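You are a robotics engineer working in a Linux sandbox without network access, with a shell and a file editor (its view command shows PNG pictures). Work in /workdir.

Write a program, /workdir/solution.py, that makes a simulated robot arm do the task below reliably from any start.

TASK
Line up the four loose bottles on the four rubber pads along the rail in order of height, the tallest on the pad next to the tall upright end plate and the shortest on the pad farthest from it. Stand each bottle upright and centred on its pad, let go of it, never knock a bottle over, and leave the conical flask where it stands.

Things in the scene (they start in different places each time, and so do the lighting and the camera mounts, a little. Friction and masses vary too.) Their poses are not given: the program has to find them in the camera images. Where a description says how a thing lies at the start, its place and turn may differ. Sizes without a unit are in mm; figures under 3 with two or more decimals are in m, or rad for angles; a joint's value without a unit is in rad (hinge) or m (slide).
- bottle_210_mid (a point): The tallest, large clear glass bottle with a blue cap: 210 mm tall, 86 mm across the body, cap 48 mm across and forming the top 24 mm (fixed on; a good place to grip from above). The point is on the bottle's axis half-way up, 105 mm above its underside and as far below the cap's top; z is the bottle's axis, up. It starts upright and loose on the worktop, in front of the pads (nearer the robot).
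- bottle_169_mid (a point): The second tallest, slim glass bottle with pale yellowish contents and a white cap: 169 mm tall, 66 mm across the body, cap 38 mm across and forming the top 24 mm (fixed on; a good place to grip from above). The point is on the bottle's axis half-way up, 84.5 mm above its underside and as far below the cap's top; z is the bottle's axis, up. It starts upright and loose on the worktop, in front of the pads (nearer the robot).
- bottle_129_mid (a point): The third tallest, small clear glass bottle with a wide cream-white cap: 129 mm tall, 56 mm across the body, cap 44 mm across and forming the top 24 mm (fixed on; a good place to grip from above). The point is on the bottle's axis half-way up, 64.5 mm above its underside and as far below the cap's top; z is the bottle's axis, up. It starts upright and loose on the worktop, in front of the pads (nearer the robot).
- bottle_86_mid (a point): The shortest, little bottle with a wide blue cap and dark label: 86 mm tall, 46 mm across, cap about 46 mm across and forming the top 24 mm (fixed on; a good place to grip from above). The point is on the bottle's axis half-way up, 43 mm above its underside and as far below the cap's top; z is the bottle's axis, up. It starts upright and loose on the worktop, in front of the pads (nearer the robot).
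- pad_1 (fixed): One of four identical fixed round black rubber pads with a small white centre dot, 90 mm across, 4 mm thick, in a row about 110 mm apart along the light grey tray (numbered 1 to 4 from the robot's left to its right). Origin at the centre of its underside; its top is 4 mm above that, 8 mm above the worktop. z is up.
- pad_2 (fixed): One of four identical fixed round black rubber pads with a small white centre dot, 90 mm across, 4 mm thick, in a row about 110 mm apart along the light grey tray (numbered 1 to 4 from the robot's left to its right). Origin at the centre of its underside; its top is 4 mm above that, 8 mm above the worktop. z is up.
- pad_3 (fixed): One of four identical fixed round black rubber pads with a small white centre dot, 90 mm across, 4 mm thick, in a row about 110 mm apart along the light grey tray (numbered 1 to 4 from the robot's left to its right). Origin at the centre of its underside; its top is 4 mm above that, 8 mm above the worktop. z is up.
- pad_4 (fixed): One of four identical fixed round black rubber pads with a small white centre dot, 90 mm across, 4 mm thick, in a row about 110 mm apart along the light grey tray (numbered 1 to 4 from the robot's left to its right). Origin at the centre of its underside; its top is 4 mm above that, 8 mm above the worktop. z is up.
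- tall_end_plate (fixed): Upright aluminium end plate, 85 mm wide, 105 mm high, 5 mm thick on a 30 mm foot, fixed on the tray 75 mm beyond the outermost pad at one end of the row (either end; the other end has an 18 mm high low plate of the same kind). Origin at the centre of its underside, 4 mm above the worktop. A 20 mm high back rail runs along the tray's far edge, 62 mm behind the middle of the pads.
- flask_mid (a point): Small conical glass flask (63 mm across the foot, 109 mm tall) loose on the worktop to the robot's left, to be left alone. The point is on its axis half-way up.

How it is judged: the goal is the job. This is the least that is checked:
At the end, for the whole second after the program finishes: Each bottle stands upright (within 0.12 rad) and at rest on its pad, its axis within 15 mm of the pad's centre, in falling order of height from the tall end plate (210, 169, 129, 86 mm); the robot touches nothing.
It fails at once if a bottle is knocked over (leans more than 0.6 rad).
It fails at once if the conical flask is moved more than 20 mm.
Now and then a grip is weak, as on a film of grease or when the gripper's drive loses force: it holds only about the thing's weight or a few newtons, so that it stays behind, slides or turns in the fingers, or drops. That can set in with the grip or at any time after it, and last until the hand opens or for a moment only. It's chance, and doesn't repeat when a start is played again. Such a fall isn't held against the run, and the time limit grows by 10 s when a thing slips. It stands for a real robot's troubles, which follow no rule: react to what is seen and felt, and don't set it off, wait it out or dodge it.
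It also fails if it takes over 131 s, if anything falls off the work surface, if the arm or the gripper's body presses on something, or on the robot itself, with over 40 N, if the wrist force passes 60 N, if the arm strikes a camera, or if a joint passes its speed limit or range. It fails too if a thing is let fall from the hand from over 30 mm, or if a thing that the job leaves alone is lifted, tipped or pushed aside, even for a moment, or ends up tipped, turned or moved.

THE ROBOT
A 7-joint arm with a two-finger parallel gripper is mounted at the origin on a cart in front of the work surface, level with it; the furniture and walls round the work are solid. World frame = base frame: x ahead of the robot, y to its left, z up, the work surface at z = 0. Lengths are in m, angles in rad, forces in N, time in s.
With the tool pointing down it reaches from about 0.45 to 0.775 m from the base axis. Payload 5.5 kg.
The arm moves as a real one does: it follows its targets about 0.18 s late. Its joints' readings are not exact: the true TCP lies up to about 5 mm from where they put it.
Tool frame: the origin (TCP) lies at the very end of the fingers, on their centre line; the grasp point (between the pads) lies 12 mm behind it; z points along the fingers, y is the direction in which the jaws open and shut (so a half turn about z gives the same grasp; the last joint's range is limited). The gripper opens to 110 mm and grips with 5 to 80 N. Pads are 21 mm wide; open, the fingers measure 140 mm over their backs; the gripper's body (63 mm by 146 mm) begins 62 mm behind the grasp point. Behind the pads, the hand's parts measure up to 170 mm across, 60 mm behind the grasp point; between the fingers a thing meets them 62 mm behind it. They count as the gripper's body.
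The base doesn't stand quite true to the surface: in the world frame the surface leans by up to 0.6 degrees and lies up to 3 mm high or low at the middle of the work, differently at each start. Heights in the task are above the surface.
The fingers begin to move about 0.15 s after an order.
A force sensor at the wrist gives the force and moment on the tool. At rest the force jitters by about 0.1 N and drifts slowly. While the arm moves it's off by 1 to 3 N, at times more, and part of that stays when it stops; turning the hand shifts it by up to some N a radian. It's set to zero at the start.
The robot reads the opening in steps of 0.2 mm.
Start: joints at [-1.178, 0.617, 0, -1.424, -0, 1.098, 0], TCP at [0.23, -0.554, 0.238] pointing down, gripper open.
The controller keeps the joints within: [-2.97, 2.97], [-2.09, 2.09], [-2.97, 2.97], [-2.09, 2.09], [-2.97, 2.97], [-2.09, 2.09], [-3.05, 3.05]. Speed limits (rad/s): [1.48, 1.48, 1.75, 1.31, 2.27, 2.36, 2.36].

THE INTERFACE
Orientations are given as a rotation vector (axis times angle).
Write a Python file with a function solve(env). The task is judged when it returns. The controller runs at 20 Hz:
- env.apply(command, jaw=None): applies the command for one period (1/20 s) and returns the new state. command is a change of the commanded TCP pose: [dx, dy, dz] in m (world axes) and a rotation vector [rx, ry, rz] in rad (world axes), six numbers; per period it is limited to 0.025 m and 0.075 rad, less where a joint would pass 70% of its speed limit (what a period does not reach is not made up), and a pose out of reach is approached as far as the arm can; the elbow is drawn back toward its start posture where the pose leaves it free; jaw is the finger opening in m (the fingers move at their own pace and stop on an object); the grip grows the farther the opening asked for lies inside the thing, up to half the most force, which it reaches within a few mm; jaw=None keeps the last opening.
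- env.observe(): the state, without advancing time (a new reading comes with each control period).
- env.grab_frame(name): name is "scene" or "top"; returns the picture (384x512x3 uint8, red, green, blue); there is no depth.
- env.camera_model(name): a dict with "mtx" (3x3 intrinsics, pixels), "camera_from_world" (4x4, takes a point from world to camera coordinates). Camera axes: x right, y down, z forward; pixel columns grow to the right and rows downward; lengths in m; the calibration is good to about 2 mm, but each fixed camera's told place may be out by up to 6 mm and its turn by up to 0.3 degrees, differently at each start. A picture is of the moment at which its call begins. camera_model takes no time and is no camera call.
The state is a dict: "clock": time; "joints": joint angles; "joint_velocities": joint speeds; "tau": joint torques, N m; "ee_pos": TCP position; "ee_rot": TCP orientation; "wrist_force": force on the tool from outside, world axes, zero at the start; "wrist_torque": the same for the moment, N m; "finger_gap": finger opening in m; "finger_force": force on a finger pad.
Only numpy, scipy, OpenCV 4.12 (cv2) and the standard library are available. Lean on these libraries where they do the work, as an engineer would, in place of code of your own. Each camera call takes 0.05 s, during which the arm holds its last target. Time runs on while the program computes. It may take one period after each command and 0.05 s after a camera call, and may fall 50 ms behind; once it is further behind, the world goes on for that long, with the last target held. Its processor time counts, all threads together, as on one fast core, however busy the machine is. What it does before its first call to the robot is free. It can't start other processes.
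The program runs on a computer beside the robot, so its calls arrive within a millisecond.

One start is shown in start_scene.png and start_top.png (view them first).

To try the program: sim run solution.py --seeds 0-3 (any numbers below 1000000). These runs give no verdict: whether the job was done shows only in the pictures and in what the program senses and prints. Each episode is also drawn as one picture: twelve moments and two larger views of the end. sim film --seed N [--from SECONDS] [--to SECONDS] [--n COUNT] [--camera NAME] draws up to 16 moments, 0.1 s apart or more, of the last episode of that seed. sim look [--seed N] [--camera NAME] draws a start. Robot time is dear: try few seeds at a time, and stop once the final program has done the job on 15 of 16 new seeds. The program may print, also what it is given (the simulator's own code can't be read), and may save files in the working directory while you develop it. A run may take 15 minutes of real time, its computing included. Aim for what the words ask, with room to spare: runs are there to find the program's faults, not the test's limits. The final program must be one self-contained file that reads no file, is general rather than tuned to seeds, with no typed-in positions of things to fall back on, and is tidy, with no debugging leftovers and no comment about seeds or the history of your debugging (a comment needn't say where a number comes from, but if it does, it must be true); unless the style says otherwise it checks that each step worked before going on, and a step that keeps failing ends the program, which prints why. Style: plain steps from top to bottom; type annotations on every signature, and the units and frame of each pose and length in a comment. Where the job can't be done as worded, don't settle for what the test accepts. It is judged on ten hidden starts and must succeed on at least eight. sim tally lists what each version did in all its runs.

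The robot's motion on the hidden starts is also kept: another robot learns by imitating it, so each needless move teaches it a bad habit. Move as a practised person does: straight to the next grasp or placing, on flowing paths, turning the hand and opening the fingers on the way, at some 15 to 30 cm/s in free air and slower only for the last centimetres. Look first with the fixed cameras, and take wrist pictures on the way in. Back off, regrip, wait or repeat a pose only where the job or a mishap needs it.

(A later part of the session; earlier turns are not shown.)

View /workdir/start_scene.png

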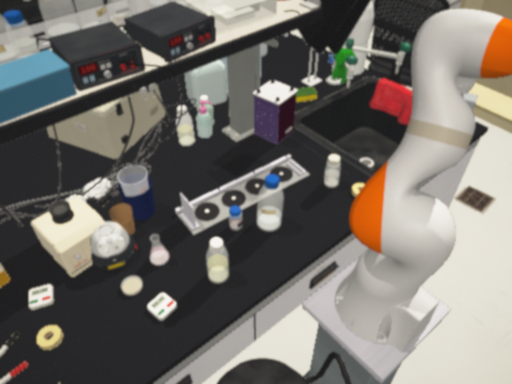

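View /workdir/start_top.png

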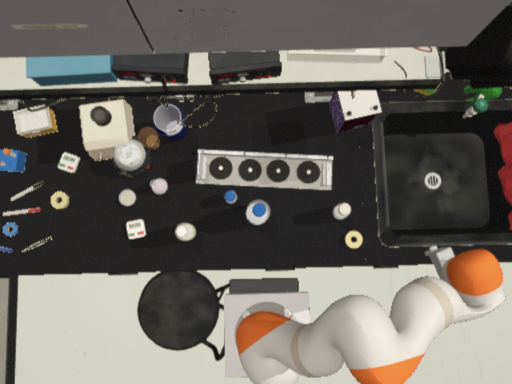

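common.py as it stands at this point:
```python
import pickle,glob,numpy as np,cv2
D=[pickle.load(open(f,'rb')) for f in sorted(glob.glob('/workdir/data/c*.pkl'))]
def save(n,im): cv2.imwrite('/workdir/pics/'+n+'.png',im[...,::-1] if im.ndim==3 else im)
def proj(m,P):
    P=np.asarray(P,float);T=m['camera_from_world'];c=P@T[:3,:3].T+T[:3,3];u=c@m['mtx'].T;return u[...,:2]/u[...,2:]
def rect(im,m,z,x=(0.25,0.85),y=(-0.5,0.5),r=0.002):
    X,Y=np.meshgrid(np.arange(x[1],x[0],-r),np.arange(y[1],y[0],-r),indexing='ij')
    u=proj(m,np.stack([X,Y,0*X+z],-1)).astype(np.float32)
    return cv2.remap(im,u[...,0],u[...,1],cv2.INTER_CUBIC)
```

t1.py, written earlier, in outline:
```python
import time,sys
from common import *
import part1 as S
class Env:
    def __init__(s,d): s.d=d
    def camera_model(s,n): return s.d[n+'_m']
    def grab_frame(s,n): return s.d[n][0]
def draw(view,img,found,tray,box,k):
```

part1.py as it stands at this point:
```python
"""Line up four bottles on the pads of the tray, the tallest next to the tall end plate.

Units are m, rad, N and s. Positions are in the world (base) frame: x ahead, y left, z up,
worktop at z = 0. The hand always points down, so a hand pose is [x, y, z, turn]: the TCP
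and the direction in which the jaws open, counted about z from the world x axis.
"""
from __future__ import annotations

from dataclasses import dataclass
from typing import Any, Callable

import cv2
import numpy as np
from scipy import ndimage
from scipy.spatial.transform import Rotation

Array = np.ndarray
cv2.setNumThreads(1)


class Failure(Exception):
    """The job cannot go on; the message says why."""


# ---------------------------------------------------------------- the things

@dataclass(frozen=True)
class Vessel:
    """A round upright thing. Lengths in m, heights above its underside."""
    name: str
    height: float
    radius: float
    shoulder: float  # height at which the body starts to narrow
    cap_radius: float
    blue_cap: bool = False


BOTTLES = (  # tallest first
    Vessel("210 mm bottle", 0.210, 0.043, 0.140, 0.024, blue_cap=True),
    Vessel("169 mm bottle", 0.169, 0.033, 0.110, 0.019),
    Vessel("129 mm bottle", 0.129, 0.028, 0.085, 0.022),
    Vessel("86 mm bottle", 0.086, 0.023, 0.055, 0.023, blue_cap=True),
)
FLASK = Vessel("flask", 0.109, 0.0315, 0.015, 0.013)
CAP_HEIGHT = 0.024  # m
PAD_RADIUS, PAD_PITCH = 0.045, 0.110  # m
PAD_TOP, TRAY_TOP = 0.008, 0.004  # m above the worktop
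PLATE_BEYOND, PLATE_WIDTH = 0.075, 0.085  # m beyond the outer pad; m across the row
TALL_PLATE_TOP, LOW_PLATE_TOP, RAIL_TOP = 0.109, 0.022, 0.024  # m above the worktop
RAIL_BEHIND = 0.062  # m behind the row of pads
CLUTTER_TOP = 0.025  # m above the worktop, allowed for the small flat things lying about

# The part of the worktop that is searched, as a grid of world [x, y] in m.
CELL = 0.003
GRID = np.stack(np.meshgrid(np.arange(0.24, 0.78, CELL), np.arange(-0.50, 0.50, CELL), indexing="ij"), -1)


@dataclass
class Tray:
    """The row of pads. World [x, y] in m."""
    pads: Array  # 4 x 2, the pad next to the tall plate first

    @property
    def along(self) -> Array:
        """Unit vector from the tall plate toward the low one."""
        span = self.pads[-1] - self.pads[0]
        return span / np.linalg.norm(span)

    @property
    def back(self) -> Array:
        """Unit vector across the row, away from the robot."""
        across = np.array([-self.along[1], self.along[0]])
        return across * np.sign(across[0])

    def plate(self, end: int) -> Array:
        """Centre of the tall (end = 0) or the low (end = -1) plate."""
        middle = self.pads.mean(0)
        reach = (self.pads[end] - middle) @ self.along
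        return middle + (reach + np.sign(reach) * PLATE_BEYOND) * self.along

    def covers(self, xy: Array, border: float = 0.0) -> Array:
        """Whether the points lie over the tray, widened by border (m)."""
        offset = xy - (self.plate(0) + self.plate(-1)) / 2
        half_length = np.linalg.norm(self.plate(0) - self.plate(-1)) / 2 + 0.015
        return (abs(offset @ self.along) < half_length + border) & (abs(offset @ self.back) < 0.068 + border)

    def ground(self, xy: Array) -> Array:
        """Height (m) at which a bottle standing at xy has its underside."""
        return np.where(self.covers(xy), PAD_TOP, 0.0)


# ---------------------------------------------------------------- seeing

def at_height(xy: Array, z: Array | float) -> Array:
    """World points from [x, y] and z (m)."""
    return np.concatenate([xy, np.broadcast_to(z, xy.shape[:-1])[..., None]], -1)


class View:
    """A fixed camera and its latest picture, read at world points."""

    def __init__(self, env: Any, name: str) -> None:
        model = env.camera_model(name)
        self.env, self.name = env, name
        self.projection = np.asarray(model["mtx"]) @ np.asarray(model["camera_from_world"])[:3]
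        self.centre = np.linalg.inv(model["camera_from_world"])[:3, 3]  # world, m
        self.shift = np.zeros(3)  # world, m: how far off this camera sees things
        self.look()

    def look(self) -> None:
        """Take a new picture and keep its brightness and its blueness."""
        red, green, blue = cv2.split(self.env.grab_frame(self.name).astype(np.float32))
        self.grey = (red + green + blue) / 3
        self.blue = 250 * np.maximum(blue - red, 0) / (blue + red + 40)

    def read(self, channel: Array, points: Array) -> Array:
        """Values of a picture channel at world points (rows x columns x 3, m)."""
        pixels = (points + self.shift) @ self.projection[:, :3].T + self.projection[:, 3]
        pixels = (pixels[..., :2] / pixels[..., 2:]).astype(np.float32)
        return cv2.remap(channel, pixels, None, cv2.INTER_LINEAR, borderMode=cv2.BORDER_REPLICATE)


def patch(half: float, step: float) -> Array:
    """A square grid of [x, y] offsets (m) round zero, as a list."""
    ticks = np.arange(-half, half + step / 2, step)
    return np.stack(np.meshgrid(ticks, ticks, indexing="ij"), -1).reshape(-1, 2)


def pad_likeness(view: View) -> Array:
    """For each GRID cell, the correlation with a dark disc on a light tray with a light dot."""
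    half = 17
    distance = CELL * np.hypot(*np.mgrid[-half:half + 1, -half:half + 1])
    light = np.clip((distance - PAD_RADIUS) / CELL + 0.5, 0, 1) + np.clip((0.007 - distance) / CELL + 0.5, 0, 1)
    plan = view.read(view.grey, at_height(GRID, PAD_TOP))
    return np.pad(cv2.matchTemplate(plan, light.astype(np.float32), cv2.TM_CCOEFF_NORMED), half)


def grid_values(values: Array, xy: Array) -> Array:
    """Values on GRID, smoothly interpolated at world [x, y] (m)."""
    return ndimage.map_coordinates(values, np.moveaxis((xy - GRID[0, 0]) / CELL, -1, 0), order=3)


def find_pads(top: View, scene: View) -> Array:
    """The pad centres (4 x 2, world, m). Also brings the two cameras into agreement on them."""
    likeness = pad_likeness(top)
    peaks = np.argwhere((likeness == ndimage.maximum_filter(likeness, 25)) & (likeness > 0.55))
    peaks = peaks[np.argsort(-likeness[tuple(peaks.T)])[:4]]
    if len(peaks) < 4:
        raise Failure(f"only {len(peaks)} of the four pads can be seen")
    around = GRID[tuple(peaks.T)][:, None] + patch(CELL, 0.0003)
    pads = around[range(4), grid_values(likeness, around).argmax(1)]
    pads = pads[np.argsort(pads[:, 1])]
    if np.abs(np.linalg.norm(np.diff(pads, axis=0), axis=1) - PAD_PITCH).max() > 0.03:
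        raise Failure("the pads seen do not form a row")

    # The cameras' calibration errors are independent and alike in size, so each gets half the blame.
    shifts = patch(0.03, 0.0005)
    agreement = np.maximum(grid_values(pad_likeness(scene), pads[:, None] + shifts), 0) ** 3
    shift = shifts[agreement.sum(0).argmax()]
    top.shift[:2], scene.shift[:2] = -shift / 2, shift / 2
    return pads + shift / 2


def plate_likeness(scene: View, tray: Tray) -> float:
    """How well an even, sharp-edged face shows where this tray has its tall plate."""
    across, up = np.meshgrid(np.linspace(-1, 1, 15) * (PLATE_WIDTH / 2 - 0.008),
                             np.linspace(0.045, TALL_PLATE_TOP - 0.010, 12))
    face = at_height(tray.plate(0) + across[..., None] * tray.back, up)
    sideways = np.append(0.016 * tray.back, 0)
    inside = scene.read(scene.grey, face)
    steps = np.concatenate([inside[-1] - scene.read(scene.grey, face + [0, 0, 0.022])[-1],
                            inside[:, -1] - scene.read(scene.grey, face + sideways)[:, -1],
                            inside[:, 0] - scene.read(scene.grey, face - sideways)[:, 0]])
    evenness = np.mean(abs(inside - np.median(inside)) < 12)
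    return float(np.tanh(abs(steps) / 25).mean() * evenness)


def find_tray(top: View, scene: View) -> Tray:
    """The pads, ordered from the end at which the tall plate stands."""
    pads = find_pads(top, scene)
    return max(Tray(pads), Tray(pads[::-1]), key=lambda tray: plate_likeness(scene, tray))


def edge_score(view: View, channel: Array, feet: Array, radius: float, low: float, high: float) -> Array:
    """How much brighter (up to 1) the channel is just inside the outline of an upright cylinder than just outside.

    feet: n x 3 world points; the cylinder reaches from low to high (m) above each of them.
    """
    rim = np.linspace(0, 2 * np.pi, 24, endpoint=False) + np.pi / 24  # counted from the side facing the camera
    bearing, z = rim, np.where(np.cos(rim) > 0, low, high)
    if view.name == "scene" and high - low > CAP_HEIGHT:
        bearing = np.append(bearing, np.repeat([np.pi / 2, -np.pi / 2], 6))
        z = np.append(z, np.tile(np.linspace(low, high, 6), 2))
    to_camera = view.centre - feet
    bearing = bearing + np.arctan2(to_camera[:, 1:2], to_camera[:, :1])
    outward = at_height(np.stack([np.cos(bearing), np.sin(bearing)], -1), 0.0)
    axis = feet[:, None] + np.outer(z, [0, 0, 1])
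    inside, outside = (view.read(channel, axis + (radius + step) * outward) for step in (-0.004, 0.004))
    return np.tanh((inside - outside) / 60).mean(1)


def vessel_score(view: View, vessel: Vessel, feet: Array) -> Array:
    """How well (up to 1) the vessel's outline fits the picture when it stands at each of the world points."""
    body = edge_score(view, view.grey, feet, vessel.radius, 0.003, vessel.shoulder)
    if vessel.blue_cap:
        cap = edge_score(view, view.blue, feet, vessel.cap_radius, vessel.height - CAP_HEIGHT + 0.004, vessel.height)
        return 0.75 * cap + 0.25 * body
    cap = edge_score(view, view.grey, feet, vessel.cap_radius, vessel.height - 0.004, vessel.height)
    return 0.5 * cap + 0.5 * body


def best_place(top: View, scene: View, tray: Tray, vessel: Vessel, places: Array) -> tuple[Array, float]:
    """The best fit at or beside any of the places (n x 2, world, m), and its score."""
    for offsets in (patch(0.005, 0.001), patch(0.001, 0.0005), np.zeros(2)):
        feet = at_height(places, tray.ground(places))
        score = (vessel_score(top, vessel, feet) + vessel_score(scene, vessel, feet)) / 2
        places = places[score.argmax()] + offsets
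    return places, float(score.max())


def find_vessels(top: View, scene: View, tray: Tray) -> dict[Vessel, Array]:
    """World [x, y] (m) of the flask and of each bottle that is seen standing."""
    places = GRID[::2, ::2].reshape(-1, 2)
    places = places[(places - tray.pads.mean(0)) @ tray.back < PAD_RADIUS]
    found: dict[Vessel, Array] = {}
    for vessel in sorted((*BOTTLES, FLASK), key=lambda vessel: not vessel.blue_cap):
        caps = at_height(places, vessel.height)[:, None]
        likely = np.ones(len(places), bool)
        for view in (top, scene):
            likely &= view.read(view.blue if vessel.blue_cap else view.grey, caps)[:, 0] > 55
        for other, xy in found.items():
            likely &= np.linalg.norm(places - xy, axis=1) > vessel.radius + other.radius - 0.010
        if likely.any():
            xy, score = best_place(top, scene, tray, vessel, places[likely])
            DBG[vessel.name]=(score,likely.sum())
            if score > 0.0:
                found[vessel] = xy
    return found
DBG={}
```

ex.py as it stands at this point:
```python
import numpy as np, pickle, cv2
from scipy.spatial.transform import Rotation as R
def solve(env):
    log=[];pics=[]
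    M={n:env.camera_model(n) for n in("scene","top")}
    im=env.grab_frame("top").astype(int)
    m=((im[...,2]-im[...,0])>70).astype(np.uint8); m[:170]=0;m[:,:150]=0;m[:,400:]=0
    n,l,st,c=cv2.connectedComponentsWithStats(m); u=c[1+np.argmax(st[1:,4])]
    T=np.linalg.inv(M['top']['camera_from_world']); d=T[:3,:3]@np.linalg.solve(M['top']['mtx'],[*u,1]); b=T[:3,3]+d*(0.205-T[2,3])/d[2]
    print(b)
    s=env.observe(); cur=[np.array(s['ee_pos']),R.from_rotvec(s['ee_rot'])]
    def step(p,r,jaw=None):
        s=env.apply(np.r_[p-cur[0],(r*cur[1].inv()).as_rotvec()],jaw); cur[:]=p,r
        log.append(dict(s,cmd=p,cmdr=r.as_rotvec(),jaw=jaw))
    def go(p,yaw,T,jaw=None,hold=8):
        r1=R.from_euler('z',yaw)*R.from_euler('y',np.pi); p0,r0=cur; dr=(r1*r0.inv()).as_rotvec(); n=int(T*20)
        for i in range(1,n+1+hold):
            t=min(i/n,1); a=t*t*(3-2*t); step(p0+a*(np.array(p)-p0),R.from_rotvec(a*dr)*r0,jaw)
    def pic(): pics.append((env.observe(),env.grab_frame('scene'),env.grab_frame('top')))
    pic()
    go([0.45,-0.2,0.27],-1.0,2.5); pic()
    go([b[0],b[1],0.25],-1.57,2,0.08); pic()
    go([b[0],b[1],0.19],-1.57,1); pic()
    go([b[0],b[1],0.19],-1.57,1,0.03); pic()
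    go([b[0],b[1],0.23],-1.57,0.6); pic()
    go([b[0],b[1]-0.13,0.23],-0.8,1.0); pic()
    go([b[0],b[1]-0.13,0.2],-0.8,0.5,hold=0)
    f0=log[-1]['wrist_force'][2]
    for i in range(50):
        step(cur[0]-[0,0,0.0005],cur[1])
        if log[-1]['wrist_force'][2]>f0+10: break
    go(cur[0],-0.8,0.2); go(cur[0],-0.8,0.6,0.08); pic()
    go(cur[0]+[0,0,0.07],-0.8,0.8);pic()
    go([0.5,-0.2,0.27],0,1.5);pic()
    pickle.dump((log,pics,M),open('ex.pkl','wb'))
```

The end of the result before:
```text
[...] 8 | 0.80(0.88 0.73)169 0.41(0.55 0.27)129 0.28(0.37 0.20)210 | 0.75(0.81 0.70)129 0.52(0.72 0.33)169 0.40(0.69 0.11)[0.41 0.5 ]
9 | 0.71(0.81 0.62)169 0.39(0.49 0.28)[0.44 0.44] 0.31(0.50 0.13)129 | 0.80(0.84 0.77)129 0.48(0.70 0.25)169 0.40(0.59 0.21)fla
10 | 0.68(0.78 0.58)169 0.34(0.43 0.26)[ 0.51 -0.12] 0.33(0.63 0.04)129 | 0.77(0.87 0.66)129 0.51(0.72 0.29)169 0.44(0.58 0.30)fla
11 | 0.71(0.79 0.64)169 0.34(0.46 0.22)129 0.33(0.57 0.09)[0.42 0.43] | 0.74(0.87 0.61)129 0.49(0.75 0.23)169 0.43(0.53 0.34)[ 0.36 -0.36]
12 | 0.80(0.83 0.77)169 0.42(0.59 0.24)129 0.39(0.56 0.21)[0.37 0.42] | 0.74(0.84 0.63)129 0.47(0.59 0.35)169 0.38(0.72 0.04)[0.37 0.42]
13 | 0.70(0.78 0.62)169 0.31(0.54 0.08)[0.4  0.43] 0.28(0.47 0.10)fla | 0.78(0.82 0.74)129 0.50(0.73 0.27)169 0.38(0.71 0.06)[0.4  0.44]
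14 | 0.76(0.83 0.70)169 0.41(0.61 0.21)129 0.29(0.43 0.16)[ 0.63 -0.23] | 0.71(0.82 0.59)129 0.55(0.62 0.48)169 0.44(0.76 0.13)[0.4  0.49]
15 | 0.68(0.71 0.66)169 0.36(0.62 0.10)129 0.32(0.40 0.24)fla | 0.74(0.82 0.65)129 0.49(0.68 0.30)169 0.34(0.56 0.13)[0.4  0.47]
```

```bash
cd /workdir; python3 - <<'E'
s=open('part1.py').read()
s=s[:s.index('def best_place')]
s=s.replace('FLASK = Vessel("flask", 0.109, 0.0315, 0.015, 0.013)\n','')
s=s.replace('class Vessel:\n    """A round upright thing. Lengths','class Bottle:\n    """A bottle\'s shape. Lengths').replace('Vessel','Bottle').replace('vessel','bottle')
s=s.replace('''TALL_PLATE_TOP, LOW_PLATE_TOP, RAIL_TOP = 0.109, 0.022, 0.024  # m above the worktop
RAIL_BEHIND = 0.062  # m behind the row of pads
CLUTTER_TOP = 0.025  # m above the worktop, allowed for the small flat things lying about
''','''TALL_PLATE_TOP, LOW_PLATE_TOP = 0.109, 0.022  # m above the worktop
FLASK_TOP, CLUTTER_TOP = 0.109, 0.025  # m above the worktop; clutter: the small flat things lying about
''').replace('PAD_TOP, TRAY_TOP = 0.008, 0.004','PAD_TOP = 0.008').replace('np.arange(-0.50, 0.50, CELL)','np.arange(-0.48, 0.54, CELL)').replace('from typing import Any, Callable','from typing import Any')
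s=s.replace('''    def ground(self''','''    def behind(self, xy: Array) -> Array:
        """How far (m) the points lie behind the row of pads."""
        return (xy - self.pads.mean(0)) @ self.back

    def ground(self''')
s+='''def find_bottle(views: list[View], tray: Tray, bottle: Bottle, places: Array) -> Array | None:
    """World [x, y] (m) at which the bottle stands, at or beside one of the places (n x 2); None if it does not.

    views[0] is the top camera. All the views decide which thing is the bottle; the top one says just where it is.
    """
    top = views[0]
    cap = top.read(top.blue if bottle.blue_cap else top.grey, at_height(places, bottle.height)[:, None])[:, 0]
    places = places[cap > 60]
    if not len(places):
        return None
    feet = at_height(places, tray.ground(places))
    foot = feet[sum(bottle_score(view, bottle, feet) for view in views).argmax()]
    feet = foot + at_height(patch(0.005, 0.0005), 0.0)
    scores = np.array([bottle_score(view, bottle, feet) for view in views])
    if scores.max(1).mean() < MIN_SCORE:
        return None
    return feet[scores[0].argmax(), :2]


def free_places(tray: Tray, standing: dict[Bottle, Array], bottle: Bottle) -> Array:
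    """The places (n x 2, world, m) on and in front of the tray where the other bottles leave room for this one."""
    places = GRID[::2, ::2].reshape(-1, 2)
    places = places[tray.behind(places) < PAD_RADIUS]
    for other, xy in standing.items():
        if other != bottle:
            places = places[np.linalg.norm(places - xy, axis=1) > bottle.radius + other.radius - 0.010]
    return places


def find_bottles(top: View, scene: View, tray: Tray) -> dict[Bottle, Array]:
    """World [x, y] (m) of every bottle; the blue caps are the plainest, so they go first."""
    standing: dict[Bottle, Array] = {}
    for bottle in sorted(BOTTLES, key=lambda bottle: not bottle.blue_cap):
        xy = find_bottle([top, scene], tray, bottle, free_places(tray, standing, bottle))
        if xy is None:
            raise Failure(f"the {bottle.name} cannot be seen")
        standing[bottle] = xy
    return standing


def find_fixtures(top: View, tray: Tray, standing: dict[Bottle, Array]) -> Array:
    """The end plates and whatever else lies on the worktop, as posts: rows of [x, y, radius, top] (world, m)."""
    posts = [[*(tray.plate(end) + across * tray.back), 0.006, height]
             for end, height in ((0, TALL_PLATE_TOP), (-1, LOW_PLATE_TOP))
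             for across in np.linspace(-1, 1, 6) * (PLATE_WIDTH / 2 - 0.003)]
    plan = top.read(top.grey, at_height(GRID, 0.0))
    unknown = (plan > np.median(plan) + 55) & (tray.behind(GRID) < 0) & ~tray.covers(GRID, 0.02)
    for bottle, xy in standing.items():
        for z in (0.0, bottle.shoulder, bottle.height - CAP_HEIGHT):
            seen_at = top.centre[:2] + (xy - top.centre[:2]) * top.centre[2] / (top.centre[2] - z)
            unknown &= np.linalg.norm(GRID - seen_at, axis=-1) > bottle.radius + 0.008
    labels, count = ndimage.label(ndimage.binary_opening(unknown, iterations=2))
    for label in range(1, count + 1):
        (x, y), radius = cv2.minEnclosingCircle(GRID[labels == label].astype(np.float32))
        posts.append([x, y, radius, FLASK_TOP if y > 0 else CLUTTER_TOP])  # on the left it may be the flask
    return np.array(posts)


def bottle_posts(tray: Tray, standing: dict[Bottle, Array], but: Bottle | None = None) -> Array:
    """The standing bottles but one as posts, body and cap: rows of [x, y, radius, top] (world, m)."""
    return np.array([[*xy, radius, tray.ground(xy) + top]
                     for bottle, xy in standing.items() if bottle != but
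                     for radius, top in ((bottle.radius, bottle.height - CAP_HEIGHT), (bottle.cap_radius, bottle.height))])


# ---------------------------------------------------------------- planning

TICK = 0.05  # s
SHOULDER_HEIGHT, UPPER_ARM, FOREARM, WRIST_TO_TCP = 0.36, 0.42, 0.40, 0.284  # m
ARM_SPAN = (0.417, 0.80)  # m, usable distance from shoulder to wrist
JOINT_SPEEDS = 0.62 * np.array([1.48, 1.48, 1.31, 2.36, 2.36])  # rad/s, used of joints 1, 2, 4, 6 and 7
GRIP_DEPTH = 0.020  # m from the cap's top down to the fingertips
LIFT = 0.036  # m straight up first: enough to draw the fingers off a cap that stays behind
SIDE_ROOM, HEAD_ROOM = 0.020, 0.025  # m kept beside and above obstacles
FREE_SPEED, CARRY_SPEED, UP_DOWN_SPEED, TURN_SPEED = 0.29, 0.23, 0.18, 1.0  # m/s; the turn in rad/s


def hand_parts(opening: float, load: Bottle | None = None) -> Array:
    """The hand as upright rounded blocks about the TCP, with its jaws at this opening (m).

    Rows of [half length along the jaws, half width, rounding radius, height of the underside], in m.
    """
    parts = [[opening / 2 + 0.015, 0.012, 0.0, 0.0], [0.085, 0.032, 0.0, 0.072], [0.0, 0.0, 0.055, 0.125]]
    if load:
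        parts.append([0.0, 0.0, load.radius, GRIP_DEPTH - load.height])
    return np.array(parts)


def side_gaps(xy: Array, turn: Array, parts: Array, posts: Array) -> Array:
    """Distance (m) seen from above between each hand part and each post: ... x parts x posts."""
    dx, dy = posts[:, 0] - xy[..., :1], posts[:, 1] - xy[..., 1:]
    cos, sin = np.cos(turn)[..., None], np.sin(turn)[..., None]
    along = np.maximum(abs(dx * cos + dy * sin)[..., None, :] - parts[:, :1], 0)
    across = np.maximum(abs(dy * cos - dx * sin)[..., None, :] - parts[:, 1:2], 0)
    return np.sqrt(along ** 2 + across ** 2) - parts[:, 2:3] - posts[:, 2]


def clearing_heights(parts: Array, posts: Array) -> Array:
    """TCP height (m) at which each hand part passes safely over each post: parts x posts."""
    return posts[:, 3] + HEAD_ROOM - parts[:, 3:]


def arm_span(xy: Array, z: Array | float) -> Array:
    """Distance (m) from shoulder to wrist with the TCP at these world positions."""
    return np.hypot(np.linalg.norm(xy, axis=-1), z + WRIST_TO_TCP - SHOULDER_HEIGHT)


def joint_angles(poses: Array) -> Array:
    """Joints 1, 2, 4, 6 and 7 (rad) for hand poses, with the elbow up."""
    span = np.minimum(arm_span(poses[..., :2], poses[..., 2]), UPPER_ARM + FOREARM)
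    base = np.arctan2(poses[..., 1], poses[..., 0])
    elbow = np.arccos((span ** 2 - UPPER_ARM ** 2 - FOREARM ** 2) / (2 * UPPER_ARM * FOREARM))
    shoulder = (np.arccos((poses[..., 2] + WRIST_TO_TCP - SHOULDER_HEIGHT) / span)
                - np.arctan2(FOREARM * np.sin(elbow), UPPER_ARM + FOREARM * np.cos(elbow)))
    return np.stack([base, shoulder, -elbow, np.pi - shoulder - elbow, base - poses[..., 3] + np.pi / 2], -1)


def roomy_pose(position: Array, liked_turn: float, parts: Array, posts: Array) -> Array:
    """The hand pose at this TCP position (world, m) that has room beside it and is turned least from liked_turn."""
    turns = liked_turn + np.radians(np.arange(-120, 121, 5))
    poses = np.column_stack([np.tile(position, (len(turns), 1)), turns])
    poses = poses[abs(joint_angles(poses)[:, -1]) < 2.9]
    in_the_way = clearing_heights(parts, posts) > position[2] + 0.010
    room = np.where(in_the_way, side_gaps(poses[:, :2], poses[:, 3], parts, posts), SIDE_ROOM).min((1, 2))
    best = np.argmin(abs(poses[:, 3] - liked_turn) + 150 * np.maximum(SIDE_ROOM - room, 0))
    if room[best] < 0.002:
        raise Failure(f"there is no room for the hand at {position.round(3)}")
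    return poses[best]


def curves(start: Array, goal: Array) -> tuple[Array, Array]:
    """A fan of smooth curves between two world [x, y] (n x points x 2, m) and their costs (m), cheapest first."""
    chord = goal - start
    normal = np.array([-chord[1], chord[0]]) / max(np.linalg.norm(chord), 1e-6)
    bows = [0.0, *(side * bow for bow in (0.03, 0.06, 0.10, 0.15, 0.21, 0.28, 0.36) for side in (1, -1))]
    handles = np.array([(ahead, bow) for bow in bows for ahead in (1 / 3, 0.0) if ahead or abs(bow) >= 0.1])
    first = start + handles[:, :1] * chord + handles[:, 1:] * normal
    second = goal - handles[:, :1] * chord + handles[:, 1:] * normal
    t = np.linspace(0, 1, 41)[:, None]
    fan = ((1 - t) ** 3 * start + 3 * t * (1 - t) ** 2 * first[:, None, None]
           + 3 * t ** 2 * (1 - t) * second[None, :, None] + t ** 3 * goal).reshape(-1, len(t), 2)
    steps = np.diff(fan, axis=1)
    bending = abs(np.diff(np.unwrap(np.arctan2(steps[..., 1], steps[..., 0])))).sum(1)
    costs = np.linalg.norm(steps, axis=-1).sum(1) + 0.02 * bending
    order = costs.argsort()
    return fan[order], costs[order]


def find_route(start: Array, goal: Array, parts: Array, posts: Array, tray: Tray,
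               lowest: float, climb_cost: float) -> tuple[Array, Array]:
    """A short, low route between two hand poses: its world [x, y] points and the least safe TCP height at each (m).

    lowest is the height to keep in any case; climb_cost the metres of detour worth taking to save one of height.
    """
    heights = clearing_heights(parts, posts)
    room = np.full(heights.shape, SIDE_ROOM)
    for end in (start, goal):  # beside a close neighbour at either end, it is enough to come no closer
        gaps = np.maximum(side_gaps(end[:2], end[3], parts, posts) - 0.002, 0.004)
        room = np.where(heights > end[2], np.minimum(room, gaps), room)

    fan, costs = curves(start[:2], goal[:2])
    usable = (tray.behind(fan).max(1) < max(tray.behind(start[:2]), tray.behind(goal[:2]), 0) + 0.005)
    usable &= arm_span(fan, lowest).min(1) > min(ARM_SPAN[0], *arm_span(fan[0, [0, -1]], lowest) - 0.001)
    fan, costs = fan[usable], costs[usable]
    best_cost, best = np.inf, None
    for xy, cost in zip(fan, costs):
        if cost >= best_cost:
            break
        turns = start[3] + (goal[3] - start[3]) * path_lengths(xy) / path_lengths(xy)[-1]
        floor = np.where(side_gaps(xy, turns, parts, posts) < room, heights, lowest).max((1, 2))
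        cost += climb_cost * (floor.max() - lowest)
        if cost < best_cost and arm_span(xy, floor).max() < ARM_SPAN[1]:
            best_cost, best = cost, (xy, ndimage.maximum_filter1d(floor, 3))
    if best is None:
        raise Failure(f"there is no clear route to {goal[:3].round(3)}")
    return best


def path_lengths(xy: Array) -> Array:
    """Distance (m) along a line of points from its start to each of them; strictly rising."""
    return np.append(0, np.cumsum(np.linalg.norm(np.diff(xy, axis=0), axis=1) + 1e-9))


def glide(cruise_time: float, ramp_time: float) -> Array:
    """Progress from 0 to 1, tick by tick, of a steady motion with a soft start and stop (times in s)."""
    speed = np.convolve(np.ones(max(round(cruise_time / TICK), 2)), np.hanning(round(ramp_time / TICK) + 2)[1:-1])
    return np.append(0, np.cumsum(speed) / speed.sum())


def time_route(start: Array, goal: Array, xy: Array, floor: Array, speed: float) -> Array:
    """Hand poses, one per tick, that rise, follow the route and come down, overlapping as far as is safe."""
    lengths = path_lengths(xy)
    peak = max(floor.max() + 0.004, start[2], goal[2])
    rise = glide((peak - start[2]) / UP_DOWN_SPEED, 0.45)
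    cross = glide(max(lengths[-1] / speed, abs(goal[3] - start[3]) / TURN_SPEED), 0.7)
    sink = glide((peak - goal[2]) / UP_DOWN_SPEED, 0.55)
    ticks = np.arange(len(rise) + len(cross) + len(sink))

    def delayed(progress: Array, delay: int) -> Array:
        return progress[np.clip(ticks - delay, 0, len(progress) - 1)]

    def is_safe(z: Array, progress: Array) -> bool:
        """The floor holds everywhere but within 4 mm of the ends, where it falls to the end poses."""
        gone = progress * lengths[-1]
        least = np.interp(gone, lengths, floor)
        for end, distance in ((start, gone), (goal, lengths[-1] - gone)):
            least = np.minimum(least, np.interp(distance, [0, 0.004, 0.005], [end[2], peak, np.inf]))
        return bool((z >= least - 1e-6).all())

    z = start[2] + (peak - start[2]) * delayed(rise, 0)
    cross_at = next((k for k in range(len(rise)) if is_safe(z, delayed(cross, k))), len(rise))
    progress = delayed(cross, cross_at)
    arrival = cross_at + len(cross)
    sink_at = next((k for k in range(max(arrival - len(sink), 0), arrival)
                    if is_safe(z - (peak - goal[2]) * delayed(sink, k), progress)), arrival)
    z -= (peak - goal[2]) * delayed(sink, sink_at)
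    path = CubicSpline(lengths / lengths[-1], xy)(progress)
    poses = np.column_stack([path, z, start[3] + (goal[3] - start[3]) * progress])
    poses = poses[:max(len(rise), arrival, sink_at + len(sink))]

    # Ticks in which a joint would run too fast are drawn out.
    haste = (abs(np.diff(joint_angles(poses), axis=0)) / (JOINT_SPEEDS * TICK)).max(1)
    haste = ndimage.uniform_filter1d(ndimage.maximum_filter1d(np.maximum(haste, 1), 9), 9)
    times = np.append(0, np.cumsum(haste))
    return CubicSpline(times, poses)(np.linspace(0, times[-1], round(times[-1]) + 1))


def blocks_view(poses: Array, camera: Array, points: Array) -> Array:
    """For each hand pose, whether the arm would hide any of the world points from a camera centred there (m)."""
    base, shoulder = joint_angles(poses).T[:2]
    pivot = np.array([0, 0, SHOULDER_HEIGHT])
    elbow = pivot + UPPER_ARM * np.column_stack([np.sin(shoulder) * np.cos(base), np.sin(shoulder) * np.sin(base),
                                                 np.cos(shoulder)])
    wrist = poses[:, :3] + [0, 0, WRIST_TO_TCP]
    links = ((pivot + 0 * elbow, elbow), (elbow, wrist), (wrist, poses[:, :3] + [0, 0, 0.07]))
    arm = np.concatenate([np.linspace(a, b, 6, axis=1) for a, b in links], axis=1) - camera
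    rays = (points - camera) / np.linalg.norm(points - camera, axis=1, keepdims=True)
    miss_squared = (arm ** 2).sum(-1, keepdims=True) - (arm @ rays.T) ** 2
    return (miss_squared < 0.115 ** 2).any((1, 2))


# ---------------------------------------------------------------- handling

LEAD = 0.08  # s by which targets run ahead of the path, to make up for the arm's sluggishness
FINGER_ROOM = 0.016  # m between each open finger and the cap
CLOSING_SPEED, CREEP_SPEED = 0.06, 0.012  # m/s
SQUEEZE = 0.002  # m by which the ordered opening lies inside the cap
FIRM_GRIP, TOUCHDOWN, COLLISION = 6.0, 4.0, 20.0  # N
TOLERANCE = 0.008  # m from the pad's centre, as seen, within which a bottle is left alone
TRIES = 5


def pointing_down(turn: float) -> Rotation:
    """World orientation of the hand with its jaws opening along turn (rad)."""
    return Rotation.from_euler("yz", [np.pi, turn - np.pi / 2])


class Arm:
    """The robot, driven by hand poses."""

    def __init__(self, env: Any) -> None:
        self.env, self.state = env, env.observe()
        self.orientation = Rotation.from_rotvec(self.state["ee_rot"])
        jaws = self.orientation.apply([0, 1, 0])
        self.pose = np.append(self.state["ee_pos"], np.arctan2(jaws[1], jaws[0]))  # last commanded

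    @property
    def force(self) -> Array:
        """Force on the tool from outside (world, N)."""
        return np.asarray(self.state["wrist_force"])

    def step(self, pose: Array | None = None, jaw: float | None = None) -> None:
        """Command a hand pose and a finger opening (m) for one tick; None keeps the last."""
        pose = self.pose if pose is None else pose
        orientation = pointing_down(pose[3])
        command = np.append(pose[:3] - self.pose[:3], (orientation * self.orientation.inv()).as_rotvec())
        self.state = self.env.apply(command, jaw)
        self.pose, self.orientation = pose.copy(), orientation

    def follow(self, poses: Array, jaw: float | None = None) -> Iterator[None]:
        """Run through the poses, yielding after each tick so that the caller can watch and break off."""
        for pose in poses[1:] + LEAD / TICK * np.diff(poses, axis=0, append=poses[-1:])[1:]:
            self.step(pose, jaw)
            yield

    def brake(self) -> None:
        """Come softly to rest, letting the hand run on to its last target."""
        for _ in range(5):
            self.step()


class Job:
    """What is known of the scene, and the steps that change it."""

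    def __init__(self, env: Any) -> None:
        self.top, self.scene = View(env, "top"), View(env, "scene")
        self.tray = find_tray(self.top, self.scene)
        self.standing = find_bottles(self.top, self.scene, self.tray)  # world [x, y] as seen, m
        self.fixtures = find_fixtures(self.top, self.tray, self.standing)
        self.arm = Arm(env)
        self.offset = np.zeros(2)  # world, m: add to a place as seen to get the place as the arm knows it

    def posts(self, but: Bottle | None = None) -> Array:
        """All obstacles but one bottle: rows of [x, y, radius, top] (world as the arm knows it, m)."""
        return np.vstack([self.fixtures, bottle_posts(self.tray, self.standing, but)]) + [*self.offset, 0, 0]

    def cap_position(self, bottle: Bottle, xy: Array) -> Array:
        """TCP position (world, m) for holding the bottle by its cap as it stands at xy."""
        return np.append(xy + self.offset, self.tray.ground(xy) + bottle.height - GRIP_DEPTH)

    def move_empty(self, goal: Array, opening: float, lowest: float, posts: Array) -> None:
        """Take the empty hand to the goal pose, no lower than lowest (m) on the way, setting its opening (m)."""
        arm = self.arm
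        parts = hand_parts(max(opening, arm.state["finger_gap"]))
        xy, floor = find_route(arm.pose, goal, parts, posts, self.tray, lowest, climb_cost=1.5)
        near_start = path_lengths(xy) < 0.06
        floor[near_start] = np.maximum(floor[near_start], self.clear_of_cap)
        rest = arm.force
        for _ in arm.follow(time_route(arm.pose, goal, xy, floor, FREE_SPEED), opening):
            if np.linalg.norm(arm.force - rest) > COLLISION:
                raise Failure("the hand ran into something")
'''
open('part2_draft.py','w').write(s)
E
```

```bash
cd /workdir; python3 - <<'E'
s=open('part2_draft.py').read()
s=s[:s.index('    def move_empty')]
s=s.replace('from typing import Any','from typing import Any, Iterator').replace('from scipy.spatial','from scipy.interpolate import CubicSpline\nfrom scipy.spatial')
s=s.replace('''# ---------------------------------------------------------------- seeing
''','''# ---------------------------------------------------------------- seeing

MIN_SCORE = 0.48  # least outline score at which a bottle counts as seen

''')
s=s.replace('''        gaps = np.maximum(side_gaps(end[:2], end[3], parts, posts) - 0.002, 0.004)
        room = np.where(heights > end[2], np.minimum(room, gaps), room)''','''        gaps = side_gaps(end[:2], end[3], parts, posts)
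        room = np.where((heights > end[2]) & (gaps > 0.006), np.minimum(room, gaps - 0.002), room)''')
s=s.replace('''    def brake(self) -> None:
        """Come softly to rest, letting the hand run on to its last target."""
        for _ in range(5):
            self.step()
''','''    def stop_sinking(self, jaw: float | None = None) -> None:
        """Take back the part of a descent that the arm has not yet made."""
        pose = self.pose.copy()
        pose[2] = max(pose[2], self.state["ee_pos"][2])
        self.step(pose, jaw)

    def open_to(self, opening: float) -> None:
        """Open the fingers (m) with the hand at rest, and wait until they are nearly there."""
        for _ in range(30):
            self.step(jaw=opening)
            if self.state["finger_gap"] > opening - 0.012:
                return
        raise Failure("the fingers do not open")
''')
s+='''    def move_empty(self, goal: Array, opening: float) -> None:
        """Take the empty hand to the goal pose, setting the finger opening (m) on the way."""
        arm = self.arm
        parts = hand_parts(max(opening, arm.state["finger_gap"]))
        route = find_route(arm.pose, goal, parts, self.posts(), self.tray, min(arm.pose[2], goal[2]), climb_cost=1.5)
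        for _ in arm.follow(time_route(arm.pose, goal, *route, FREE_SPEED), opening):
            if np.linalg.norm(arm.force) > COLLISION:
                arm.stop_sinking()
                raise Failure("the hand ran into something")

    def reach_for(self, bottle: Bottle) -> None:
        """Bring the open fingers down round the cap, turned as they will be on the pad if there is room."""
        position = self.cap_position(bottle, self.standing[bottle])
        across_row = np.arctan2(self.tray.back[1], self.tray.back[0])
        goal = roomy_pose(position, across_row, hand_parts(open_for(bottle)), self.posts(but=bottle))
        self.move_empty(goal, open_for(bottle))

    def grip(self, bottle: Bottle) -> bool:
        """Close gently on the cap; True if it is then held firmly."""
        arm = self.arm
        width = 2 * bottle.cap_radius
        for jaw in np.arange(open_for(bottle), width - 0.018, -CLOSING_SPEED * TICK):
            arm.step(jaw=max(jaw, width - SQUEEZE))
        for _ in range(4): arm.step()
        return arm.state["finger_force"] > FIRM_GRIP

    def carry_to(self, bottle: Bottle, pad: Array) -> bool:
        """Carry the gripped bottle to the pad and set it down; False if it gets away. Ends with the fingers open."""
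        arm, posts = self.arm, self.posts(but=bottle)
        held_gap, unloaded = arm.state["finger_gap"], arm.force[2]
        above_pad = self.cap_position(bottle, pad) + [0, 0, CREEP_FROM]
        goal = roomy_pose(above_pad, arm.pose[3], hand_parts(open_for(bottle)), posts)
        route = find_route(arm.pose, goal, hand_parts(held_gap, bottle), posts, self.tray, arm.pose[2] + LIFT,
                           climb_cost=3.0)
        poses = time_route(arm.pose, goal, *route, CARRY_SPEED)
        creep = np.arange(0, CREEP_FROM + CREEP_PAST, CREEP_SPEED * TICK)
        poses = np.vstack([poses, np.tile(goal, (len(creep) - 3, 1))])
        poses[-len(creep):, 2] -= creep

        lost = False
        for _ in arm.follow(poses):
            lost = arm.state["finger_force"] < 0.5 and arm.state["finger_gap"] < held_gap - 0.0006
            over_pad = np.linalg.norm(arm.state["ee_pos"] - goal[:3]) < 0.04 and arm.pose[2] < arm.state["ee_pos"][2]
            if lost or (over_pad and arm.force[2] > unloaded + TOUCHDOWN):
                break
            if np.linalg.norm(arm.force) > COLLISION:
                arm.stop_sinking()
                raise Failure(f"the {bottle.name} ran into something")
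        self.standing[bottle] = arm.state["ee_pos"][:2] - self.offset
        arm.stop_sinking(open_for(bottle))
        arm.open_to(open_for(bottle))
        return not lost

    def stand_back(self, views: list[View], points: Array) -> None:
        """Draw the hand back just far enough for these cameras to see the world points (m), and look."""
        arm = self.arm
        bearing, reach = (grid.ravel() for grid in np.meshgrid(np.arange(-1.2, 0.8, 0.05), np.arange(0.41, 0.62, 0.02)))
        poses = np.column_stack([reach * np.cos(bearing), reach * np.sin(bearing),
                                 np.full_like(reach, LOOKING_HEIGHT), np.full_like(reach, arm.pose[3])])
        usable = (self.tray.behind(poses[:, :2]) < 0) & (abs(joint_angles(poses)[:, -1]) < 2.9)
        hidden = sum(blocks_view(poses[usable], view.centre, points) for view in views)
        distance = np.linalg.norm(poses[usable, :2] - arm.pose[:2], axis=1)
        self.move_empty(poses[usable][np.argmin(distance + 10 * hidden)], arm.state["finger_gap"])
        for view in views:
            view.look()

    def look_for(self, bottle: Bottle) -> None:
        """Find a bottle again near the place where it was last known to be."""
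        last = self.standing[bottle]
        around = last + patch(0.04, 0.04)
        self.stand_back([self.top, self.scene], np.vstack([at_height(around, z) for z in (0.0, bottle.height)]))
        places = free_places(self.tray, self.standing, bottle)
        xy = find_bottle([self.top, self.scene], self.tray, bottle, places[np.linalg.norm(places - last, axis=1) < 0.12])
        if xy is None:
            raise Failure(f"the {bottle.name} got away and is not seen standing; it has probably fallen over")
        self.standing[bottle] = xy

    def put_on_pad(self, bottle: Bottle, pad: Array) -> None:
        """Pick the bottle up and stand it on the pad, trying again after a miss or a slip."""
        for _ in range(TRIES):
            start = self.standing[bottle]
            self.reach_for(bottle)
            if not self.grip(bottle):
                print(f"no firm grip on the {bottle.name}")
                self.arm.open_to(open_for(bottle))
                self.look_for(bottle)
            elif self.carry_to(bottle, pad):
                return
            else:
                print(f"the {bottle.name} slipped out of the fingers")
                if np.linalg.norm(self.standing[bottle] - start) > 0.003:
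                    self.look_for(bottle)
                    if np.linalg.norm(self.standing[bottle] - pad) < TOLERANCE:
                        return
        raise Failure(f"the {bottle.name} is not on its pad after {TRIES} tries")

    def misplaced(self) -> list[tuple[Bottle, Array]]:
        """Look at the row from above; the bottles that are not centred on their pads, each with its pad."""
        self.stand_back([self.top], at_height(self.tray.pads, PAD_TOP))
        wrong = []
        for bottle, pad in zip(BOTTLES, self.tray.pads):
            xy = find_bottle([self.top], self.tray, bottle, pad + patch(0.04, 0.004))
            if xy is None:
                self.look_for(bottle)
            else:
                self.standing[bottle] = xy
            error = np.linalg.norm(self.standing[bottle] - pad)
            print(f"the {bottle.name} stands {1000 * error:.1f} mm from the centre of its pad")
            if error > TOLERANCE:
                wrong.append((bottle, pad))
        return wrong


def solve(env: Any) -> None:
    """Look, move the bottles tallest first, look again and put right any that is off its pad."""
    try:
        job = Job(env)
        to_move = list(zip(BOTTLES, job.tray.pads))
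        for _ in range(3):
            for bottle, pad in to_move:
                job.put_on_pad(bottle, pad)
            to_move = job.misplaced()
            if not to_move:
                print("done: all four bottles stand on their pads")
                return
        raise Failure(f"the {to_move[0][0].name} keeps ending up off the centre of its pad")
    except Failure as failure:
        print(f"stopped: {failure}")
'''
s=s.replace('''SQUEEZE = 0.002  # m by which the ordered opening lies inside the cap
''','''CREEP_FROM, CREEP_PAST = 0.005, 0.008  # m above and below the expected touchdown
LOOKING_HEIGHT = 0.26  # m, TCP height that clears every bottle
SQUEEZE = 0.003  # m by which the ordered opening lies inside the cap
''').replace('''def pointing_down''','''def open_for(bottle: Bottle) -> float:
    """Finger opening (m) for coming at or leaving this bottle."""
    return 2 * (bottle.cap_radius + FINGER_ROOM)


def pointing_down''')
open('solution.py','w').write(s)
E
cat > mkdev.py <<'E'
import sys
s=open('/workdir/solution.py').read()
s+='''
_solve=solve
def solve(env):
    import pickle,time
    class W:
        log=[];pics=[]
        def __getattr__(s,k): return getattr(env,k)
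        def apply(s,c,jaw=None):
            st=env.apply(c,jaw); s.log.append(dict(st,c=np.array(c),jaw=jaw)); return st
        def grab_frame(s,n):
            im=env.grab_frame(n); s.pics.append((n,len(s.log),im)); return im
    w=W(); s0=env.observe()
    try: _solve(w)
    finally:
        w.grab_frame('top');w.grab_frame('scene')
        f=f'logs/{time.time_ns()}.pkl'
        pickle.dump(dict(log=w.log,pics=w.pics,s0=s0,M={n:env.camera_model(n) for n in('top','scene')}),open(f,'wb')); print(f)
'''
open('/workdir/dev.py','w').write(s)
E
mkdir -p logs
cat > mock.py <<'E'
# offline check of the planner on the recorded starts, with an ideal arm
import time,sys
from common import *
import solution as S
from t1 import Env
np.set_printoptions(precision=3,suppress=True,linewidth=200)
ims=[]
for i,d in enumerate(D):
    e=Env(d);e.observe=lambda:dict(d['state'])
    t=time.process_time();j=S.Job(e);t0=time.process_time()-t
    im=rect(d['top'][0],d['top_m'],0.0,x=(.2,.8),y=(-.55,.55)).copy()
    px=lambda p:np.stack([(.55-p[...,1])/.002,(.8-p[...,0])/.002],-1).astype(np.int32)
    for p in j.fixtures: cv2.circle(im,tuple(px(p).tolist()),int(p[2]/.002),(255,0,0) if p[3]>.05 else (0,255,255),1)
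    pose=j.arm.pose;out=[];T=0;tm=0
    for b,pad in zip(S.BOTTLES,j.tray.pads):
        t=time.process_time()
        o=S.open_for(b);g=S.roomy_pose(j.cap_position(b,j.standing[b]),np.arctan2(*j.tray.back[::-1]),S.hand_parts(o),j.posts(b))
        r=S.find_route(pose,g,S.hand_parts(.08),j.posts(),j.tray,min(pose[2],g[2]),1.5);P=S.time_route(pose,g,*r,S.FREE_SPEED)
        cv2.polylines(im,[px(P)],False,(120,120,255),1)
        tm=max(tm,time.process_time()-t);t=time.process_time()
        h=S.roomy_pose(j.cap_position(b,pad)+[0,0,.005],g[3],S.hand_parts(o),j.posts(b))
        r=S.find_route(g,h,S.hand_parts(.046,b),j.posts(b),j.tray,g[2]+S.LIFT,3.);Q=S.time_route(g,h,*r,S.CARRY_SPEED)
        tm=max(tm,time.process_time()-t)
        cv2.polylines(im,[px(Q)],False,(0,255,0) if Q[:,2].max()-g[2]<.06 else (255,255,0),2)
        out.append('[%d>%d up%.0f/%.0f %.1f/%.1fs]'%(np.degrees(g[3]),np.degrees(h[3]),1000*P[:,2].max(),1000*(Q[:,2].max()-g[2]),len(P)/20,len(Q)/20))
        j.standing[b]=pad;pose=h
    print(i,'cpu %.2f %.2f'%(t0,tm),*out);ims.append(im)
while len(ims)%4: ims.append(0*im)
save('m',np.vstack([np.hstack(ims[i:i+4]) for i in range(0,len(ims),4)]))
E
OMP_NUM_THREADS=1 python3 mock.py
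```

View /workdir/pics/m.png

```text
0 cpu 0.29 0.03 [-6>-6 up239/40 3.4/2.1s] [-6>-6 up247/40 2.6/2.4s] [-6>-6 up206/40 2.2/2.6s] [-6>-6 up166/51 2.7/2.4s]
1 cpu 0.26 0.02 [0>0 up239/40 3.5/2.1s] [0>0 up247/40 2.1/2.6s] [0>0 up206/40 1.9/1.9s] [0>0 up166/40 2.4/2.4s]
2 cpu 0.24 0.04 [4>4 up239/40 3.2/2.4s] [4>4 up247/115 2.0/2.2s] [4>4 up206/40 2.4/2.1s] [-35>-35 up166/44 2.0/2.4s]
3 cpu 0.16 0.02 [5>5 up239/40 3.9/3.2s] [5>5 up247/40 1.9/2.2s] [5>5 up206/40 1.9/1.7s] [5>5 up166/40 2.0/2.4s]
4 cpu 0.21 0.05 [3>3 up239/40 3.4/2.6s] [3>3 up247/40 2.7/2.5s] [-1>-1 up206/42 1.9/2.3s] [3>3 up182/44 3.0/3.8s]
5 cpu 0.19 0.02 [-1>-1 up239/40 3.5/2.0s] [-1>-1 up247/40 1.9/2.1s] [-1>-1 up206/40 2.1/1.9s] [-1>-1 up166/40 2.3/2.2s]
6 cpu 0.29 0.03 [-18>-18 up239/40 2.9/2.2s] [-18>-18 up247/40 3.1/2.9s] [-18>-18 up206/40 2.5/3.0s] [-18>-18 up166/40 2.4/2.8s]
7 cpu 0.21 0.03 [-2>-2 up239/40 3.2/2.0s] [-2>-2 up247/40 2.4/2.0s] [-2>-2 up206/51 2.8/2.5s] [7>7 up182/40 2.6/3.2s]
8 cpu 0.26 0.03 [1>1 up239/40 3.0/2.0s] [1>1 up247/40 2.1/2.7s] [1>1 up206/40 2.6/2.4s] [1>1 up166/40 2.5/3.0s]
9 cpu 0.23 0.03 [14>14 up239/40 3.0/2.3s] [14>14 up247/40 2.5/2.2s] [14>14 up206/40 2.1/2.5s] [14>14 up166/40 2.5/2.5s]
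10 cpu 0.21 0.03 [3>3 up239/51 4.3/4.4s] [3>3 up247/40 3.0/2.8s] [-36>-36 up247/73 2.2/2.5s] [3>3 up166/40 1.9/2.1s]
11 cpu 0.22 0.03 [1>1 up239/40 2.5/2.1s] [1>1 up247/40 2.1/1.8s] [1>1 up206/40 2.5/2.2s] [1>1 up166/40 2.0/1.9s]
12 cpu 0.19 0.03 [13>13 up239/40 3.0/2.0s] [13>13 up247/51 3.2/3.0s] [13>13 up206/40 1.9/1.6s] [13>13 up166/40 2.9/3.5s]
13 cpu 0.25 0.03 [-5>-5 up239/40 3.4/2.0s] [-5>-5 up247/40 2.5/2.2s] [-5>-5 up206/40 2.2/2.5s] [-5>-5 up166/40 2.1/1.9s]
14 cpu 0.23 0.03 [6>6 up239/40 3.2/2.0s] [6>6 up247/40 2.5/3.2s] [6>6 up206/42 2.1/2.5s] [6>6 up166/40 2.5/2.5s]
15 cpu 0.20 0.03 [7>7 up239/40 3.3/2.2s] [7>7 up247/40 2.3/2.1s] [7>7 up247/42 2.3/2.9s] [7>7 up166/40 2.6/2.5s]
```

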